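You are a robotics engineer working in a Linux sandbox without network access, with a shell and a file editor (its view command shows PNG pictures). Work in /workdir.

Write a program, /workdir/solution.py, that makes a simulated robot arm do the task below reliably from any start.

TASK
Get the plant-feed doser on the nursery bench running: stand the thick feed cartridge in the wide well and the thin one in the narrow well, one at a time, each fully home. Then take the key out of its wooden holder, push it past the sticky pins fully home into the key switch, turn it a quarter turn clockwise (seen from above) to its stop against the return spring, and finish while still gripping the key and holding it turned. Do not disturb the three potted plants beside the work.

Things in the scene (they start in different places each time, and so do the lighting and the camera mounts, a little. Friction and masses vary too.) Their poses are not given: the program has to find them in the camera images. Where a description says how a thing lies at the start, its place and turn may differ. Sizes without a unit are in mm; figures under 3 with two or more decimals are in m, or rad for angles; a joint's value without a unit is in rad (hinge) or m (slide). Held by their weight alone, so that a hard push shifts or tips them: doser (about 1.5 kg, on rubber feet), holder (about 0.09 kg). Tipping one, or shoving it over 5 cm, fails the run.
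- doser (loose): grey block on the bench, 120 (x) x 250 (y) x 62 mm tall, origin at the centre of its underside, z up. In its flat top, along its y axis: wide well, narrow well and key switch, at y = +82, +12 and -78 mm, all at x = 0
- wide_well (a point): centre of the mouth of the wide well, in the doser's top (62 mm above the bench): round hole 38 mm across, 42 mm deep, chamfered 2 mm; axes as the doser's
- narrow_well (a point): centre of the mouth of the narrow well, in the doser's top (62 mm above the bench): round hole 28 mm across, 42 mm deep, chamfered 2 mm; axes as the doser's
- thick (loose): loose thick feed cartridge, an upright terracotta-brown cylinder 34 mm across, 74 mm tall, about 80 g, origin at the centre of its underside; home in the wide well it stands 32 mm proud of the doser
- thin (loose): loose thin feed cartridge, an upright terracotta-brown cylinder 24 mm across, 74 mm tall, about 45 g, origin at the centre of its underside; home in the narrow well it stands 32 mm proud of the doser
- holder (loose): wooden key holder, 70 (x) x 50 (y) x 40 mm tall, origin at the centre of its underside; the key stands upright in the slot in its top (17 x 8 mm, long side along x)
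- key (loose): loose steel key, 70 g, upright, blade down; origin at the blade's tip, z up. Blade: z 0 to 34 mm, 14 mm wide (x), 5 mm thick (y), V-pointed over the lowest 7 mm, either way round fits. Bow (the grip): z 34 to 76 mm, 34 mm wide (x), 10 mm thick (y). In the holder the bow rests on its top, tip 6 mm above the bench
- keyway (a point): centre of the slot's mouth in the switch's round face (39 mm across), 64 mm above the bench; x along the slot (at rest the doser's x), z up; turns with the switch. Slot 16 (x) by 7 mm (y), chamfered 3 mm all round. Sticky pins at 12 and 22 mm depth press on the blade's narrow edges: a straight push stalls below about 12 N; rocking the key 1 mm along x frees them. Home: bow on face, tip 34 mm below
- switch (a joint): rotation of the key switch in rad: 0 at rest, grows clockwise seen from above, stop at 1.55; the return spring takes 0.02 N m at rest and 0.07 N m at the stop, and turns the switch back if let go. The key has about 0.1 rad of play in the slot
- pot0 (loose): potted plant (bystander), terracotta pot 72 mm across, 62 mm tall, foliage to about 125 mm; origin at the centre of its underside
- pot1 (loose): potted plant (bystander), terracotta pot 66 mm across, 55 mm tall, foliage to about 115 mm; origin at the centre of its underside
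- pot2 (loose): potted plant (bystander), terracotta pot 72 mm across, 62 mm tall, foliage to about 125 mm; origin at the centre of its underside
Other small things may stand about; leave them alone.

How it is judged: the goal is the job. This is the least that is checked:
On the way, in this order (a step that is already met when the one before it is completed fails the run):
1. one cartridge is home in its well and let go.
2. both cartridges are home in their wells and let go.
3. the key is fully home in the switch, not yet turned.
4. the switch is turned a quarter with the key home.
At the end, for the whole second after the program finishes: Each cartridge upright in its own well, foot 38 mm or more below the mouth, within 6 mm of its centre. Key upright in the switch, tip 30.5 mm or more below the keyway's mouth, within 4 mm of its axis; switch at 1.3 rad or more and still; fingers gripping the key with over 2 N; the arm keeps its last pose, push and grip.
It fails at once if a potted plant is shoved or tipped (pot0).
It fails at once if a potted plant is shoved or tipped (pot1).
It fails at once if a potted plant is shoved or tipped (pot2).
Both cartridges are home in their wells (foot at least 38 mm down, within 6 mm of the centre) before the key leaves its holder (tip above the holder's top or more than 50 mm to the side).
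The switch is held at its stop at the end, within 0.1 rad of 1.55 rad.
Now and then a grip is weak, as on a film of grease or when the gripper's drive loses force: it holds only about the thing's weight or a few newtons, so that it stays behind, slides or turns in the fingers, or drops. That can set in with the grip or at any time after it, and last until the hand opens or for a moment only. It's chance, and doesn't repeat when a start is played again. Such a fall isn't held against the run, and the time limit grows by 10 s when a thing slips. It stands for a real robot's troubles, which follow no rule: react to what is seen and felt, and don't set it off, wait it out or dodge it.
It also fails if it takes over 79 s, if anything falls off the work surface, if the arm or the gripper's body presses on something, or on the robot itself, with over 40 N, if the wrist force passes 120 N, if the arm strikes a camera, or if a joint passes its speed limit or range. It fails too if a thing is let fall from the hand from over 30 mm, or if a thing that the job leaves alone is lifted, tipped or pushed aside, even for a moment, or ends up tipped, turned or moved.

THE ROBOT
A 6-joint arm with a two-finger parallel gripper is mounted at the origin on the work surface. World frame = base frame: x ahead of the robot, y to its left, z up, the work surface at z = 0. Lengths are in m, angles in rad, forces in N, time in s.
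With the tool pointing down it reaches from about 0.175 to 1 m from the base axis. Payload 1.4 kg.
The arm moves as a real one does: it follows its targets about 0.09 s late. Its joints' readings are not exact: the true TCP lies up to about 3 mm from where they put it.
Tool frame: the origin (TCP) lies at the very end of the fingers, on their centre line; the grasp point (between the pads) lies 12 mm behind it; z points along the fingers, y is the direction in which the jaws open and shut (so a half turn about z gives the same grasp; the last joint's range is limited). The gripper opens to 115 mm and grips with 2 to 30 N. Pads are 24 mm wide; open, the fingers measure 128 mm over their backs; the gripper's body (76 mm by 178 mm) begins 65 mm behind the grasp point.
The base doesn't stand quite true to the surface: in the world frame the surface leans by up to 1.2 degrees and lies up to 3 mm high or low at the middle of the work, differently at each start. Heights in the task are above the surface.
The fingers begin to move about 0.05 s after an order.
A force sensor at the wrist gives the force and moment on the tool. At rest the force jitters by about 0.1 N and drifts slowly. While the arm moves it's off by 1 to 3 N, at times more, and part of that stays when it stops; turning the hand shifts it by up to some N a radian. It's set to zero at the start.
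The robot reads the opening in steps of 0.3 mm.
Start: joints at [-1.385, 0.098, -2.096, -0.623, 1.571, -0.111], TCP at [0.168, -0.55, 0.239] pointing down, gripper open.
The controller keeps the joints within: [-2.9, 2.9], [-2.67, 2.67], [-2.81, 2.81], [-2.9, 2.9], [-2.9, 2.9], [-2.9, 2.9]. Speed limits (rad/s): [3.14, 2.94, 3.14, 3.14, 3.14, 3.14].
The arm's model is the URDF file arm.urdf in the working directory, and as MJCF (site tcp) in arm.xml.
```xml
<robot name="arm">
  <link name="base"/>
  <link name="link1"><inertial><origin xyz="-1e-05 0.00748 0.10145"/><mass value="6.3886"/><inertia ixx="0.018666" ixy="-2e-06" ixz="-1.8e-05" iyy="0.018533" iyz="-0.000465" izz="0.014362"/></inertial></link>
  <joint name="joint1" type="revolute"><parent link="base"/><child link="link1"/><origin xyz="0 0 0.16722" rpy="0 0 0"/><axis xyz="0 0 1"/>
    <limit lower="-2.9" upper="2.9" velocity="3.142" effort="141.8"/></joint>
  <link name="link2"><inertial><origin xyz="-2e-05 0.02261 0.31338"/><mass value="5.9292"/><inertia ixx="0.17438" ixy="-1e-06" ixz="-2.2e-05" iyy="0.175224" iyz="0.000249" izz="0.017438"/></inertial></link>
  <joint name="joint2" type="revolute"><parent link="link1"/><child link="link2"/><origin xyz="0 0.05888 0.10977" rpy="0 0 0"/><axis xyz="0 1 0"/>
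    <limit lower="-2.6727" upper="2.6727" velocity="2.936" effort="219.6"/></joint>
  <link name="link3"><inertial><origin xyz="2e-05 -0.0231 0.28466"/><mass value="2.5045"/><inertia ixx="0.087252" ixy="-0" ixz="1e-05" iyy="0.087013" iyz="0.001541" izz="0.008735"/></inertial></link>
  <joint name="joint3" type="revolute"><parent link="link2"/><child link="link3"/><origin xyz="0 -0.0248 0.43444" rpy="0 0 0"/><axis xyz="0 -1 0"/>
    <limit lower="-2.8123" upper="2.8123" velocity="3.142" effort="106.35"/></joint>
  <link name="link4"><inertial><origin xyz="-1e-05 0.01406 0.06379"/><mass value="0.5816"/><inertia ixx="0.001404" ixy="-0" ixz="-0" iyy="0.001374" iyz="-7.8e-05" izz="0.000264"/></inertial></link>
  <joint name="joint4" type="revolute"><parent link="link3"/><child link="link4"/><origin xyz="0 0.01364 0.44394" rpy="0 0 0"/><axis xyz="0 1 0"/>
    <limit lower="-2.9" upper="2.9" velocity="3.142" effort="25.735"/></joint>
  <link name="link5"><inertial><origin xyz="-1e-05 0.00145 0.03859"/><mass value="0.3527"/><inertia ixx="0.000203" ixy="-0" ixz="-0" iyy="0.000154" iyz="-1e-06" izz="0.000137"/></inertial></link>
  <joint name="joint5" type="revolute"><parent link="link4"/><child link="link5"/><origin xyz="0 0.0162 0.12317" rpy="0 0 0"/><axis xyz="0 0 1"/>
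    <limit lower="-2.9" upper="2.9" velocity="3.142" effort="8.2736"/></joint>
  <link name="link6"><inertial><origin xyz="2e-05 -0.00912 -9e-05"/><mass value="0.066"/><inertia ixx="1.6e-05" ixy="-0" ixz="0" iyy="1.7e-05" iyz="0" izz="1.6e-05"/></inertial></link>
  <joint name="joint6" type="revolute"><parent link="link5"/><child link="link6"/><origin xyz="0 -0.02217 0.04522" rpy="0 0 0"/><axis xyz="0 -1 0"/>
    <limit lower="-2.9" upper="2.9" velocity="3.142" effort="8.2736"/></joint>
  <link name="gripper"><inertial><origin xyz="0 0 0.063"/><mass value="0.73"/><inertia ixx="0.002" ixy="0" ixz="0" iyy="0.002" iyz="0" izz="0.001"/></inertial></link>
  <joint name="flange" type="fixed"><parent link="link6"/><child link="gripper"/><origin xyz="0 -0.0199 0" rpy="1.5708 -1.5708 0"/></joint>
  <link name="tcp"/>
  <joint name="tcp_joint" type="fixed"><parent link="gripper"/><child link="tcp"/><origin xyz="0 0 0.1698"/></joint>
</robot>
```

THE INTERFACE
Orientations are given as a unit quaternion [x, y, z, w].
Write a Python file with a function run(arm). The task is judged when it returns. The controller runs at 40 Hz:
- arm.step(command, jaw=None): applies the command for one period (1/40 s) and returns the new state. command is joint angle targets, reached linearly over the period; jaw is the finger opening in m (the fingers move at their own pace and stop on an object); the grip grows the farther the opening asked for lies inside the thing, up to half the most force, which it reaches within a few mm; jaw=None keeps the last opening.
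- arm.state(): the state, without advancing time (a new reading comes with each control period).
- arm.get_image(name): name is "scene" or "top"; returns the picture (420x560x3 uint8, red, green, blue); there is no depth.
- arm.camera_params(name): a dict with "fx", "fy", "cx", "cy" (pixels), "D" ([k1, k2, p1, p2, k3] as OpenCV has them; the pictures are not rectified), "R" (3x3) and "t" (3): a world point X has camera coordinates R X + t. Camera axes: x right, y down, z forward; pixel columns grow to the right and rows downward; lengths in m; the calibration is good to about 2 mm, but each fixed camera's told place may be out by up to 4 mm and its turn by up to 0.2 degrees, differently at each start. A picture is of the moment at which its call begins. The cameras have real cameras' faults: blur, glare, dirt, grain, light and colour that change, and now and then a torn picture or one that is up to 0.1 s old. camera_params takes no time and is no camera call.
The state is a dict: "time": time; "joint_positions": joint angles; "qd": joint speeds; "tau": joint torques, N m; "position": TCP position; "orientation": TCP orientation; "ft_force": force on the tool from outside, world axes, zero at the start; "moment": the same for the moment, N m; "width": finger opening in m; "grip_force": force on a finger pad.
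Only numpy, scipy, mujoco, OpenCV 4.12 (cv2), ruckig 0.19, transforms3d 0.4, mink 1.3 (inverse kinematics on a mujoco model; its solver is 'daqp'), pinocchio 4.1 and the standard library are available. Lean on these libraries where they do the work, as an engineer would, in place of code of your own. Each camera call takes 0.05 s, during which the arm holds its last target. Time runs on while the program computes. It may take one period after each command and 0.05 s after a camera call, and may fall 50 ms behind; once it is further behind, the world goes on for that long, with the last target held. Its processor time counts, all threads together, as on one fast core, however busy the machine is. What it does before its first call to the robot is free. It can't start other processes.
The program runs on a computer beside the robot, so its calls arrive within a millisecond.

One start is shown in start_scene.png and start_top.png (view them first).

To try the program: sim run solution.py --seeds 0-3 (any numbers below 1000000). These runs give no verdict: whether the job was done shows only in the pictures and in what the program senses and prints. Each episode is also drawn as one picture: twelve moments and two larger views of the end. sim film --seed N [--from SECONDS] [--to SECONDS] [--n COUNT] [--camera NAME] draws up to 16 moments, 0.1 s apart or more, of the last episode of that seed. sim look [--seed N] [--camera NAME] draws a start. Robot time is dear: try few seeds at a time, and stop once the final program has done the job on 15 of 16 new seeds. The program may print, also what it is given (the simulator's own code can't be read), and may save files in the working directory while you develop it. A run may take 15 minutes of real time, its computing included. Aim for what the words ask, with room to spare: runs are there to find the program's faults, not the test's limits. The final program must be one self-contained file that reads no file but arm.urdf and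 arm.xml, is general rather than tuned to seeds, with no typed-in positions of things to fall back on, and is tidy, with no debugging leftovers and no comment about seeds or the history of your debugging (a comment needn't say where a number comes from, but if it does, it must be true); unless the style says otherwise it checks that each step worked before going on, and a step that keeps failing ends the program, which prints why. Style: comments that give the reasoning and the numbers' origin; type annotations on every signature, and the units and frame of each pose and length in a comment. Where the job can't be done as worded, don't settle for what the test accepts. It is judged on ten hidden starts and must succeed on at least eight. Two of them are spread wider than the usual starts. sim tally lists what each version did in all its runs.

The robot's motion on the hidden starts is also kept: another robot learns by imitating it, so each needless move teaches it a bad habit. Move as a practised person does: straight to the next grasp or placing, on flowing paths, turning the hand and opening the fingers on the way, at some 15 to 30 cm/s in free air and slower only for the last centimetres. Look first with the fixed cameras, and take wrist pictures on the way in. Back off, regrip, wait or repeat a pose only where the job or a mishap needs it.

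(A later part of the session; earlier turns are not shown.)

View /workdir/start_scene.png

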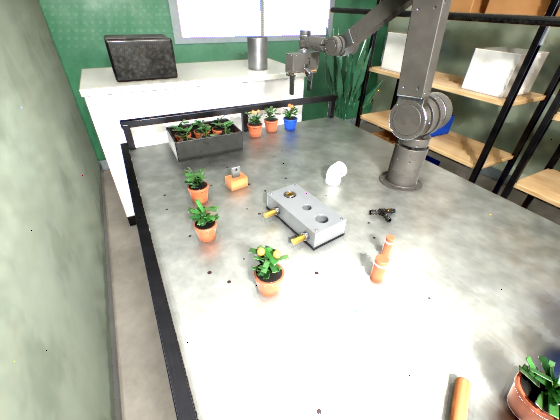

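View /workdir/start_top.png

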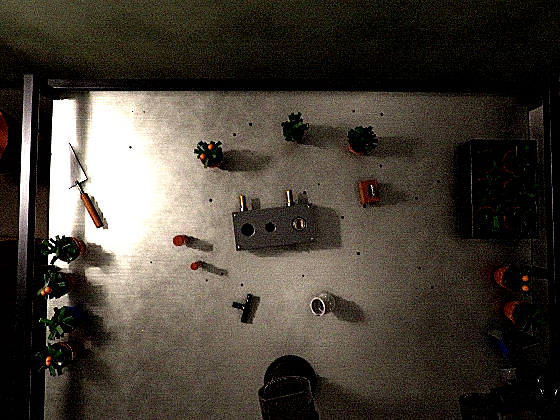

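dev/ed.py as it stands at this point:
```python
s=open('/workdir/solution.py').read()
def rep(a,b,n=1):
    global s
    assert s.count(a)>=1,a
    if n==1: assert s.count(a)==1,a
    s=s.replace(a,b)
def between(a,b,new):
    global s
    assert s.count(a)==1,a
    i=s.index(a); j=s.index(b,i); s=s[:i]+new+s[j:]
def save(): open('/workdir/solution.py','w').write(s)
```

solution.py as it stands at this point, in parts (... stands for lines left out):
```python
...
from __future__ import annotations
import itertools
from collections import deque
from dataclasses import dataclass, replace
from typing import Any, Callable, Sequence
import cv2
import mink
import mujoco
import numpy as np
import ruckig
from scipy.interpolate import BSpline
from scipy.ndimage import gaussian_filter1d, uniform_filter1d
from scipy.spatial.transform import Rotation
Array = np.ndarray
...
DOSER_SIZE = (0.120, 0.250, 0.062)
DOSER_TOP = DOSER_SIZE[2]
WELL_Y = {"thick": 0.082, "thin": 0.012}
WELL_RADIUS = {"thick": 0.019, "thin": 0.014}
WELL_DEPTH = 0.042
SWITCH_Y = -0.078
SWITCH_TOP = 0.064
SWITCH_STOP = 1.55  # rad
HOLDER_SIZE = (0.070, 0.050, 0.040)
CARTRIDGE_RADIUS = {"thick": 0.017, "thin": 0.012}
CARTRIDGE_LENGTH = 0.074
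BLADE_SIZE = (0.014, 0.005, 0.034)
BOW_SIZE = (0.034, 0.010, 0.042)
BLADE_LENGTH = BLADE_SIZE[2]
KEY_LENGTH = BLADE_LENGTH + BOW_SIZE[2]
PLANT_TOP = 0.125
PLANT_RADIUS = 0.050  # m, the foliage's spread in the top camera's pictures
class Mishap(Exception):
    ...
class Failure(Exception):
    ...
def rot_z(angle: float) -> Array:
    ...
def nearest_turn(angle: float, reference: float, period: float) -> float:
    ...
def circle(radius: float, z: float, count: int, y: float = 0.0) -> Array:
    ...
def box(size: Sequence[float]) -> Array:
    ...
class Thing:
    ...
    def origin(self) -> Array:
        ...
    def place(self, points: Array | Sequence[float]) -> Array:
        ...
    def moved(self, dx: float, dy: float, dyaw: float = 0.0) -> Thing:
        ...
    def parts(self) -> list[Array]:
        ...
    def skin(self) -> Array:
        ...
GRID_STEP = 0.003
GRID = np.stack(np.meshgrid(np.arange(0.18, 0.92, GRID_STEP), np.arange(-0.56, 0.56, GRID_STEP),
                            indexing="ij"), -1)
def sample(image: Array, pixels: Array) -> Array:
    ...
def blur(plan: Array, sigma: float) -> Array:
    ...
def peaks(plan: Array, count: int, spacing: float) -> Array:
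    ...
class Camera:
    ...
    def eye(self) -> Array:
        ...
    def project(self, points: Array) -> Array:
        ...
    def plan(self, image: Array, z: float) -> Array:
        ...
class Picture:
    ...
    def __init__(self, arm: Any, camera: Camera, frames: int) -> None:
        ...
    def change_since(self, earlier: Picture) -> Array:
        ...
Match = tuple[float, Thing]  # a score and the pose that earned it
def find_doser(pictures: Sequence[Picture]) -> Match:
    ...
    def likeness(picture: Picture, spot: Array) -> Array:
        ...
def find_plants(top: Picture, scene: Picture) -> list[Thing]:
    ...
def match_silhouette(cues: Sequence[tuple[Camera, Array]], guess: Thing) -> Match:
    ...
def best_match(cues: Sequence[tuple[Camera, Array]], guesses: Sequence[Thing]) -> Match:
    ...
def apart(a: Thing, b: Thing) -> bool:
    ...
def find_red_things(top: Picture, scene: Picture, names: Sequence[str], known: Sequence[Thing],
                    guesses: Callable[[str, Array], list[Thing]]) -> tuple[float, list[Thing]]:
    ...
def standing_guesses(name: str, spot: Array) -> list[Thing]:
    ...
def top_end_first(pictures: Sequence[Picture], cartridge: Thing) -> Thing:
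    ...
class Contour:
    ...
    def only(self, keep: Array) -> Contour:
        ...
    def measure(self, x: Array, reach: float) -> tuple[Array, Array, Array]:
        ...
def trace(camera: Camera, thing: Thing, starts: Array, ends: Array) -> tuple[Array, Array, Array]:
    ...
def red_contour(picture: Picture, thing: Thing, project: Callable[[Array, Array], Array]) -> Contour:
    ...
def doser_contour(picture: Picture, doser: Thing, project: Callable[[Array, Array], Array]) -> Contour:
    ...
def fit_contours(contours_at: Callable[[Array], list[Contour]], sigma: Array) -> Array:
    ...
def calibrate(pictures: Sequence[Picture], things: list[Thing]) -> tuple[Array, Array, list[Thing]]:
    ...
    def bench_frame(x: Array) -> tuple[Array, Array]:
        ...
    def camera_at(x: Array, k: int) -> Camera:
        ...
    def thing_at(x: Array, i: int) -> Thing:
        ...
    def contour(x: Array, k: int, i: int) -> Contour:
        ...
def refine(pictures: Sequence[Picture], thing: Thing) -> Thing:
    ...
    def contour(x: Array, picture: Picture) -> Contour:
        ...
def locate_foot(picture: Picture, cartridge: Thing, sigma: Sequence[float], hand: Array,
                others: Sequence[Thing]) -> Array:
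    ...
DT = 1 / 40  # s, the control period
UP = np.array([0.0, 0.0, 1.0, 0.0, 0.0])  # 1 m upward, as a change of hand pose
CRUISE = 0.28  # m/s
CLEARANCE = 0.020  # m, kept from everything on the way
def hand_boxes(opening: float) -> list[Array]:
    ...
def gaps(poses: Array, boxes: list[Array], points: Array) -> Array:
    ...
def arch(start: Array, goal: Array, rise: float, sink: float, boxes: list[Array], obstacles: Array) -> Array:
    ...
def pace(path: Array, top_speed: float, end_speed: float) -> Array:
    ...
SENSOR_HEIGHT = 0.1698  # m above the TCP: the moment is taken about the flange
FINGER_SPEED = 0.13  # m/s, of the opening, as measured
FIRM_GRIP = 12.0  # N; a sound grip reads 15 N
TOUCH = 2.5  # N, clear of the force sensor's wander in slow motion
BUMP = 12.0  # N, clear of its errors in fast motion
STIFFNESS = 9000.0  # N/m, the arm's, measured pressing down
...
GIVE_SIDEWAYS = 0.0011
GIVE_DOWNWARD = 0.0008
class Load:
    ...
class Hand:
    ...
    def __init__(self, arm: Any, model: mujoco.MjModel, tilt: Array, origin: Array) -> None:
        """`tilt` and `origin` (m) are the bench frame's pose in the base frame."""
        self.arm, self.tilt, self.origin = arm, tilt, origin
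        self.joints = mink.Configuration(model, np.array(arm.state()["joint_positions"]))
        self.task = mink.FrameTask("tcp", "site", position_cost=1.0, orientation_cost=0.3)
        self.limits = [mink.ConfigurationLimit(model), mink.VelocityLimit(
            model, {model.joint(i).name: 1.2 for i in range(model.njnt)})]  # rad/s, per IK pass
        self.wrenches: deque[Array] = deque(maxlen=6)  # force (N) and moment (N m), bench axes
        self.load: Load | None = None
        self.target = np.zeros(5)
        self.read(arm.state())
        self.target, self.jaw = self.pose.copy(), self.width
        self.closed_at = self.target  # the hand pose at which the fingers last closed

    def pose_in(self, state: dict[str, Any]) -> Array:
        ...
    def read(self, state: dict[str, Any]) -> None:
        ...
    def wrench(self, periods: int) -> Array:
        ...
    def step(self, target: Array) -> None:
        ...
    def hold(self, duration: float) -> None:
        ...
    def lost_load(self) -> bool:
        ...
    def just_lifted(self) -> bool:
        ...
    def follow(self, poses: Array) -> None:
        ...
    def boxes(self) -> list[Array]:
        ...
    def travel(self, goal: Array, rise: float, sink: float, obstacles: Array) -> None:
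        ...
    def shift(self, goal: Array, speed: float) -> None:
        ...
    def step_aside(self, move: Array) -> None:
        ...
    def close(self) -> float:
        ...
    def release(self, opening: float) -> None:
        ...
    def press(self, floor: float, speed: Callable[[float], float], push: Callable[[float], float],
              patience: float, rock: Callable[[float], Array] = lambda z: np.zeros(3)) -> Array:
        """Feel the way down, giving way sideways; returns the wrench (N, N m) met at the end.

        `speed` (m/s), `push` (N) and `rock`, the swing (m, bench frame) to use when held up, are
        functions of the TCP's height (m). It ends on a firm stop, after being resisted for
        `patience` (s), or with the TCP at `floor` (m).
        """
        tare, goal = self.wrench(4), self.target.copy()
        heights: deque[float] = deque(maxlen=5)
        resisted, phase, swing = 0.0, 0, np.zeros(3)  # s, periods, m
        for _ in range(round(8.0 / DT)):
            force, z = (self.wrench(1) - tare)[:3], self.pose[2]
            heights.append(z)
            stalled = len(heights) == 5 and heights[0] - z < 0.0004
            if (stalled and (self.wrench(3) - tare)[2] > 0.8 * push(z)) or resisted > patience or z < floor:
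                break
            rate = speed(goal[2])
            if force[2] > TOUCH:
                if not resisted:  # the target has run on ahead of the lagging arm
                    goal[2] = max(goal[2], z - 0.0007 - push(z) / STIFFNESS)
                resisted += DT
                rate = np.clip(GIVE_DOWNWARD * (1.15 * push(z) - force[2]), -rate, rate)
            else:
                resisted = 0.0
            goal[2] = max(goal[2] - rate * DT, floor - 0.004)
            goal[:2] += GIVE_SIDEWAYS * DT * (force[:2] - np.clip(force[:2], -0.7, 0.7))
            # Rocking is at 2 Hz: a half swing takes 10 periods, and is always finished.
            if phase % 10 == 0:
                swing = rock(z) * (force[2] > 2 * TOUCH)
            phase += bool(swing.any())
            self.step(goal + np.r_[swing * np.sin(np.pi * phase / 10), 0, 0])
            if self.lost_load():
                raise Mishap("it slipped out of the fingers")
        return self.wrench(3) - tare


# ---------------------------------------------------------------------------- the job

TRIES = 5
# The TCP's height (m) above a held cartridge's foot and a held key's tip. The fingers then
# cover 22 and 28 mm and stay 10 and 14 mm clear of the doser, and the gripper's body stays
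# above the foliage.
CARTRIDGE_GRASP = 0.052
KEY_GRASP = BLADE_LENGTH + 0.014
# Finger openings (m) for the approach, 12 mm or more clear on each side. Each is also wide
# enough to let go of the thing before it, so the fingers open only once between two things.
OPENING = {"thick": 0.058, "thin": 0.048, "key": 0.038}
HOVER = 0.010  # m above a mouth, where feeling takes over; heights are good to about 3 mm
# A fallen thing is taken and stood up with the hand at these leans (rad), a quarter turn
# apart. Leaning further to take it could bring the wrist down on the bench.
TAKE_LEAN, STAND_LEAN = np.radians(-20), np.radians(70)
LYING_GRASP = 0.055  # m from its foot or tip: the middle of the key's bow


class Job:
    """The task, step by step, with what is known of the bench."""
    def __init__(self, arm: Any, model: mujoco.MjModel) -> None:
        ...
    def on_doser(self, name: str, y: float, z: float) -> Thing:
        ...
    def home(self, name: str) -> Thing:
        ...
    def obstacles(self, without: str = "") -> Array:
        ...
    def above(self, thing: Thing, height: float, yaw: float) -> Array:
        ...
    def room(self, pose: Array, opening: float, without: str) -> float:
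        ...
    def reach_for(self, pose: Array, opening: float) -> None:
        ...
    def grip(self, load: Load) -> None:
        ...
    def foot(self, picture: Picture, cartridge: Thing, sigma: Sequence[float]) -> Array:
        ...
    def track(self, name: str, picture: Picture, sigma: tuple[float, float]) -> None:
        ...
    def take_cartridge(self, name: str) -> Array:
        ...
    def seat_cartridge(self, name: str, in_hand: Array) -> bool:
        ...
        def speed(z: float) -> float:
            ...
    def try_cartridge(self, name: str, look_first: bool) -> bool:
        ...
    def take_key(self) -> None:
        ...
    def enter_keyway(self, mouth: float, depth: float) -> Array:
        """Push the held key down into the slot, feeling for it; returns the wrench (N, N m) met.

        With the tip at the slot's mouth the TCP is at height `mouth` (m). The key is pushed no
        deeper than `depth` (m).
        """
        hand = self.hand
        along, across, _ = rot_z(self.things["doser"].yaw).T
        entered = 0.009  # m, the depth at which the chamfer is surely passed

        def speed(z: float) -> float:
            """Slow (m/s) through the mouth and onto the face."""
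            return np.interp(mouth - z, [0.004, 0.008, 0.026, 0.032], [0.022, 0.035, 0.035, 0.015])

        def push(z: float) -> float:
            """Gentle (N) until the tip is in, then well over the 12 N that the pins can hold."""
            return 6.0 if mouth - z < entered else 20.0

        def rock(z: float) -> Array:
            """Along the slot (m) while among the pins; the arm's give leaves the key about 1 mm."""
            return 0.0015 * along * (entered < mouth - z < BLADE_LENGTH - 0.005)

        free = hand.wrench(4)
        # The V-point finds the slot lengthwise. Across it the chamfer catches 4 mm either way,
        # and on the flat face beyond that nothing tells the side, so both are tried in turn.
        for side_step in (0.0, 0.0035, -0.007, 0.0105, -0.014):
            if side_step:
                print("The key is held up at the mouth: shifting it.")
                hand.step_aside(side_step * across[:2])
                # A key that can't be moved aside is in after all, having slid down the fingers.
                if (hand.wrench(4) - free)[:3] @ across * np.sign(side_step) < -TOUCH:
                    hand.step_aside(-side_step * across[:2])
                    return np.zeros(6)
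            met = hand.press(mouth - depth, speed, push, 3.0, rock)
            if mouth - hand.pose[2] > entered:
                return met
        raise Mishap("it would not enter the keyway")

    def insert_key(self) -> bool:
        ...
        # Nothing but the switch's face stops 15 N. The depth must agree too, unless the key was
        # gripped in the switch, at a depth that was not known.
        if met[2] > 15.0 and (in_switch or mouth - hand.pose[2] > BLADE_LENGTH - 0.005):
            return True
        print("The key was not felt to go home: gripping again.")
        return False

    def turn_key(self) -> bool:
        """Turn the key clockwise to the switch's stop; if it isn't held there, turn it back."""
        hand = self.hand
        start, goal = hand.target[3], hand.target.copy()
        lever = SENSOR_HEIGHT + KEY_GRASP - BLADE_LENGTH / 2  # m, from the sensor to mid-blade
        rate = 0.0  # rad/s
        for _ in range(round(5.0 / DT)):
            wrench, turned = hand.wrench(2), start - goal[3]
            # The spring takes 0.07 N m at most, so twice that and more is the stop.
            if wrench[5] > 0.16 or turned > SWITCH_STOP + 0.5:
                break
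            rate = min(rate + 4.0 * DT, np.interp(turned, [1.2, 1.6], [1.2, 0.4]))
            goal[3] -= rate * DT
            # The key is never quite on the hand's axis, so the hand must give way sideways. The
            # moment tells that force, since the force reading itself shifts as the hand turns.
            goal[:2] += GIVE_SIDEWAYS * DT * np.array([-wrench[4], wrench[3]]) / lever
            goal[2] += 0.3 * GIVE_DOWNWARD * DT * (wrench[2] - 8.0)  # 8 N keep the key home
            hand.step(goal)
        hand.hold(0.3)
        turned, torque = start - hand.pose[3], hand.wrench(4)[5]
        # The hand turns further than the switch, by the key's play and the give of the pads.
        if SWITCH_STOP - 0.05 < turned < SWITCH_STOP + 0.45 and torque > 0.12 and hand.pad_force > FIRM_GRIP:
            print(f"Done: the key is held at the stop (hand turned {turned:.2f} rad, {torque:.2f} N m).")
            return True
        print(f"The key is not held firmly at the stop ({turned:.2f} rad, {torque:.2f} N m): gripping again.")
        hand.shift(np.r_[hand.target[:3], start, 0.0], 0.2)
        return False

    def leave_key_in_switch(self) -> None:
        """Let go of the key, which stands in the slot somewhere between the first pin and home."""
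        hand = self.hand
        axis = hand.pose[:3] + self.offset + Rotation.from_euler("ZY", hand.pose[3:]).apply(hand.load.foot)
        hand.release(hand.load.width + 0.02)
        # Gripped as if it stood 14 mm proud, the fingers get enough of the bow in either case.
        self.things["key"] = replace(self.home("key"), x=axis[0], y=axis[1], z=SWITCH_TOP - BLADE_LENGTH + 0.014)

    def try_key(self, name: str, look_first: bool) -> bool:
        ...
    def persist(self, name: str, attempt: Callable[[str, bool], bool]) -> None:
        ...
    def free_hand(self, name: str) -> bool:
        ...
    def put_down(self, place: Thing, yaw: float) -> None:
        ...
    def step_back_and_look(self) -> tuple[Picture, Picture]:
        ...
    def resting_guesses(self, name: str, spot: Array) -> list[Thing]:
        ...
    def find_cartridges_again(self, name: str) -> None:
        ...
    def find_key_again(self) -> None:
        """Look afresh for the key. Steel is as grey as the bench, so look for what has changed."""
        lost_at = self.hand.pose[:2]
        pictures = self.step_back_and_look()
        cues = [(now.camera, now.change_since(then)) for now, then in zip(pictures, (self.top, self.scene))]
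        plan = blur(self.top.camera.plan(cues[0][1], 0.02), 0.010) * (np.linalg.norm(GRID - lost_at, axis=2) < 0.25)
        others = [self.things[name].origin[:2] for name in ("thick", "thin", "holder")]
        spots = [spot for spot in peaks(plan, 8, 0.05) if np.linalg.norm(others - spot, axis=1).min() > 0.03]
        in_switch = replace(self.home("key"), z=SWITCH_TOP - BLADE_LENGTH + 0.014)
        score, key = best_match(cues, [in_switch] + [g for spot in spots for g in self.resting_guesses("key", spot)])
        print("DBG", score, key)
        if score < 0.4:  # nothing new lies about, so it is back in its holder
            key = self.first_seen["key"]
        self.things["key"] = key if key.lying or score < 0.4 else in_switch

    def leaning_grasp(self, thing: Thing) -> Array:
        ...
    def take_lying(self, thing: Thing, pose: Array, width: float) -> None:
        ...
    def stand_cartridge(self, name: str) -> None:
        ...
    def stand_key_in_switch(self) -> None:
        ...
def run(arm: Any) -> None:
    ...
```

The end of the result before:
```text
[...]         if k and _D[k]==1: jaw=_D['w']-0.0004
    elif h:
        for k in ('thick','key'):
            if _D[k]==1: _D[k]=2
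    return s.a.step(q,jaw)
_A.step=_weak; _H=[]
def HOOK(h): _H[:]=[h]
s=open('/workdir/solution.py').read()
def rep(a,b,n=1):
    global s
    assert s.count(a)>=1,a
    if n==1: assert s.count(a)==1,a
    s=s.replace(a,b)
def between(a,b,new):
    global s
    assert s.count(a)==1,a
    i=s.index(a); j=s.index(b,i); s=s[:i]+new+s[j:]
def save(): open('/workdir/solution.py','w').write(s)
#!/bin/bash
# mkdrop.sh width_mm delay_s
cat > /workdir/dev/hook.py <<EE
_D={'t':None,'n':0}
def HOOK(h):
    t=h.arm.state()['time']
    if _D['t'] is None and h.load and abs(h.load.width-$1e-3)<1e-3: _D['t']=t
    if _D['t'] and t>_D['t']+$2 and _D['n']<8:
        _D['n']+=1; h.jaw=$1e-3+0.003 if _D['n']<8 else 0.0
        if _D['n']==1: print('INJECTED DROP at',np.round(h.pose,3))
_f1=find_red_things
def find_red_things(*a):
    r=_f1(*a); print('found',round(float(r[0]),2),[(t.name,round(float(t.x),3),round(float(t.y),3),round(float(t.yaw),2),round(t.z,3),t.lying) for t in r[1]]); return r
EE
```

```bash
cd /workdir && sed -n 320,356p solution.py && cat > /tmp/e1.py <<'EOF'
import sys; sys.path.insert(0,'dev')
import ed
from ed import rep, between, save
rep('        print("DBG", score, key)\n','')
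rep('TRIES = 5\n','TRIES = 8  # for each thing; every weak grip uses one up\n')

rep('''        return self.wrench(3) - tare


# ----''','''        return self.wrench(3) - tare

    def twist(self, rate: Callable[[float], float], lever: float, push: float) -> None:
        """Turn about the upright, giving way sideways and bearing down with `push` (N).

        `rate` (rad/s, anticlockwise) is a function of the commanded yaw (rad); 0 ends the turn.
        What is turned bears on its seat `lever` (m) below the wrist sensor.
        """
        goal = self.target.copy()
        for i in range(round(5.0 / DT)):
            wanted, ramp = rate(goal[3]), 4.0 * DT * (i + 1)  # speeding up at 4 rad/s^2
            if not wanted:
                break
            goal[3] += np.clip(wanted, -ramp, ramp) * DT
            # The seat is never quite on the hand's axis. The moment tells the side force that
            # comes of it, since the force reading itself shifts as the hand turns.
            wrench = self.wrench(2) - self.free_wrench
            goal[:2] += GIVE_SIDEWAYS * DT * np.array([-wrench[4], wrench[3]]) / lever
            goal[2] += 0.3 * GIVE_DOWNWARD * DT * (wrench[2] - push)
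            self.step(goal)


# ----''')
rep('''        self.load: Load | None = None
''','''        self.free_wrench = np.zeros(6)  # the same, as last read before feeling the way down
        self.load: Load | None = None
''')
rep('''        tare, goal = self.wrench(4), self.target.copy()
        heights''','''        tare = self.free_wrench = self.wrench(4)
        goal = self.target.copy()
        heights''')

between('    def turn_key(self)','    def leave_key_in_switch','''    def turn_key(self) -> bool:
        """Turn the key clockwise to the switch's stop; if it isn't held there, turn it back."""
        hand, start = self.hand, self.hand.target[3]
        lever = SENSOR_HEIGHT + KEY_GRASP - BLADE_LENGTH / 2  # m, from the sensor to mid-blade
        push = 8.0  # N, keeps the key home

        def torque() -> float:
            """What resists the clockwise turn (N m)."""
            return (hand.wrench(2) - hand.free_wrench)[5]

        def onward(yaw: float) -> float:
            """The rate (rad/s) of the turn, which slows for the stop and ends against it."""
            turned = start - yaw
            # The spring takes 0.07 N m at most, so over twice that is the stop. Sooner than the
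            # stop can come, only a jam ends the turn: 15 N on 24 mm pads can pass on 0.36 N m.
            if torque() > (0.16 if turned > SWITCH_STOP else 0.33) or turned > SWITCH_STOP + 0.5:
                return 0.0
            return -np.interp(turned, [1.2, 1.6], [1.2, 0.4])

        hand.twist(onward, lever, push)
        hand.hold(0.3)
        turned = start - hand.pose[3]
        # The hand turns further than the switch, by the key's play and the give of the pads.
        if SWITCH_STOP + 0.05 < turned < SWITCH_STOP + 0.45 and torque() > 0.12 and hand.pad_force > FIRM_GRIP:
            print(f"Done: the key is held at the stop (hand turned {turned:.2f} rad, {torque():.2f} N m).")
            return True
        print(f"The key is not held firmly at the stop ({turned:.2f} rad, {torque():.2f} N m): gripping again.")
        hand.twist(lambda yaw: np.interp(start - yaw, [0.0, 0.01, 0.3], [0.0, 0.3, 1.2]) * (start - yaw > 0.01),
                   lever, push)
        return False

''')
rep('''        # The V-point finds the slot lengthwise. Across it the chamfer catches 4 mm either way,
        # and on the flat face beyond that nothing tells the side, so both are tried in turn.
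        for side_step in (0.0, 0.0035, -0.007, 0.0105, -0.014):''','''        # The V-point finds the slot lengthwise. Across it the chamfer catches 4 mm either way,
        # and on the flat face beyond that nothing tells the side, so both are tried in turn,
        # 3 mm and then 6 mm off the aim.
        for side_step in (0.0, 0.003, -0.006, 0.009, -0.012):''')
save()
EOF
python /tmp/e1.py && python - <<'EOF'
import numpy as np,glob
for f in ['data/log%d.npy'%s for s in (3,9,6,14,146,122,109,147,111,110,102)]:
    L=np.load(f); 
    # find start of final turn
    yaw=L[:,4]; i=len(yaw)-1
    j=np.nonzero(np.abs(yaw-yaw[-1])>1.7)[0]
    k=j[-1]
    while abs(yaw[k-1]-yaw[k])>1e-5: k-=1
    # free wrench
    m=k
    while L[m,8]<0.119: m-=1
    W=L[:,11:17]
    free=W[m-3:m+1].mean(0)
    t=yaw[k]-L[:,9]
    sel=np.arange(k,len(L))
    print(f,'free',np.round(free,2),'Mz start %.3f'%W[k-2:k+1,5].mean(),' at turn', [round(float(np.interp(a,np.maximum.accumulate(t[sel]),W[sel,5])-free[5]),3) for a in (.3,.8,1.2,1.5,1.6,1.65,1.7,1.75)],'end %.2f %.2f'%(t[-1],W[-1,5]-free[5]),'Fend',np.round(W[-1,:3]-free[:3],1))
EOF
```

```text
def best_match(cues: Sequence[tuple[Camera, Array]], guesses: Sequence[Thing]) -> Match:
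    """The best of `match_silhouette` over several guesses."""
    return max((match_silhouette(cues, guess) for guess in guesses), key=lambda match: match[0])


def apart(a: Thing, b: Thing) -> bool:
    """Whether two finds are far enough apart to be two things."""
    radius = {**CARTRIDGE_RADIUS, "holder": HOLDER_SIZE[1] / 2, "plant": 0.033}
    return np.hypot(a.x - b.x, a.y - b.y) > radius[a.name] + radius[b.name]


def find_red_things(top: Picture, scene: Picture, names: Sequence[str], known: Sequence[Thing],
                    guesses: Callable[[str, Array], list[Thing]]) -> tuple[float, list[Thing]]:
    """The lowest score, and the rough poses, of cartridges or the holder among other red things.

    `guesses` lists the ways in which a named thing may rest at an (x, y) (m).
    """
    above, side = (np.maximum(blur(plan, 0.009) - np.median(plan), 0) for plan in
                   (top.camera.plan(top.red, 0.05), scene.camera.plan(scene.red, 0.03)))
    # The side view may be blocked by a plant, so it can strengthen a spot but not veto it.
    spots = [spot for spot in peaks(blur(above * (side + 0.05), 0.004), 16, 0.05)
             if all(apart(Thing("thin", *spot), other) for other in known)]
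    cues = [(top.camera, top.red), (scene.camera, scene.red)]
    shortlists = []
    for name in names:
        matches = [best_match(cues, guesses(name, spot)) for spot in spots]
        matches = [match for match in matches if all(apart(match[1], other) for other in known)]
        shortlists.append(sorted(matches, key=lambda match: -match[0])[:5])
    choices = [choice for choice in itertools.product(*shortlists)
               if all(apart(a[1], b[1]) for a, b in itertools.combinations(choice, 2))]
    if not choices:
        return 0.0, []
    scores, things = zip(*max(choices, key=lambda choice: sum(match[0] for match in choice)))
    return min(scores), list(things)


def standing_guesses(name: str, spot: Array) -> list[Thing]:
data/log3.npy free [-0.48 -0.   -0.67  0.01  0.01 -0.  ] Mz start 0.005  at turn [0.053, 0.082, 0.083, 0.047, 0.121, 0.043, 0.075, 0.196] end 1.79 0.29 Fend [ 1.5 -0.5  9.8]
data/log9.npy free [-0.4   0.72 -0.64  0.01 -0.01 -0.01] Mz start 0.017  at turn [0.052, 0.082, 0.095, 0.08, 0.085, 0.064, 0.092, 0.171] end 1.79 0.25 Fend [ 6.4 -1.9  6.6]
data/log6.npy free [-1.14 -0.2  -0.43 -0.    0.02 -0.02] Mz start -0.013  at turn [0.061, 0.07, 0.098, 0.089, 0.096, 0.096, 0.09, 0.205] end 1.79 0.31 Fend [2.1 0.6 8.6]
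data/log14.npy free [ 0.16  0.06 -0.51  0.01 -0.01 -0.  ] Mz start 0.000  at turn [0.048, 0.064, 0.064, 0.083, 0.072, 0.086, 0.085, 0.185] end 1.78 0.28 Fend [0.1 0.3 8.7]
data/log146.npy free [ 0.87 -0.18 -0.6   0.01 -0.01 -0.04] Mz start -0.007  at turn [0.07, 0.094, 0.112, 0.127, 0.122, 0.122, 0.119, 0.232] end 1.78 0.31 Fend [0.1 1.  8.5]
data/log122.npy free [ 0.04  0.68 -0.38  0.01 -0.01  0.  ] Mz start -0.000  at turn [0.038, 0.056, 0.07, 0.071, 0.077, 0.071, 0.079, 0.183] end 1.79 0.30 Fend [ 2.7 -0.8  8.9]
data/log109.npy free [ 0.12 -0.47 -0.2   0.02 -0.01 -0.01] Mz start -0.003  at turn [0.047, 0.072, 0.079, 0.095, 0.097, 0.098, 0.101, 0.213] end 1.78 0.32 Fend [2.3 1.2 8.1]
data/log147.npy free [-0.13  0.38 -0.45  0.01 -0.01  0.01] Mz start 0.014  at turn [0.04, 0.048, 0.068, 0.065, 0.061, 0.062, 0.07, 0.165] end 1.79 0.31 Fend [ 0.5 -0.1  9.3]
data/log111.npy free [-0.3   0.38 -0.19  0.01 -0.01 -0.  ] Mz start 0.033  at turn [0.063, 0.079, 0.09, 0.088, 0.088, 0.089, 0.091, 0.231] end 1.77 0.29 Fend [1.6 0.1 8.2]
data/log110.npy free [ 0.13  1.01 -0.53 -0.03 -0.01  0.02] Mz start 0.044  at turn [0.056, 0.061, 0.073, 0.072, 0.07, 0.069, 0.068, 0.187] end 1.78 0.28 Fend [ 1.  -1.2  9.2]
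data/log102.npy free [-0.05  0.16 -0.42  0.   -0.01 -0.  ] Mz start 0.009  at turn [0.06, 0.077, 0.087, 0.087, 0.078, 0.088, 0.088, 0.212] end 1.78 0.29 Fend [1.3 0.3 8.2]
```

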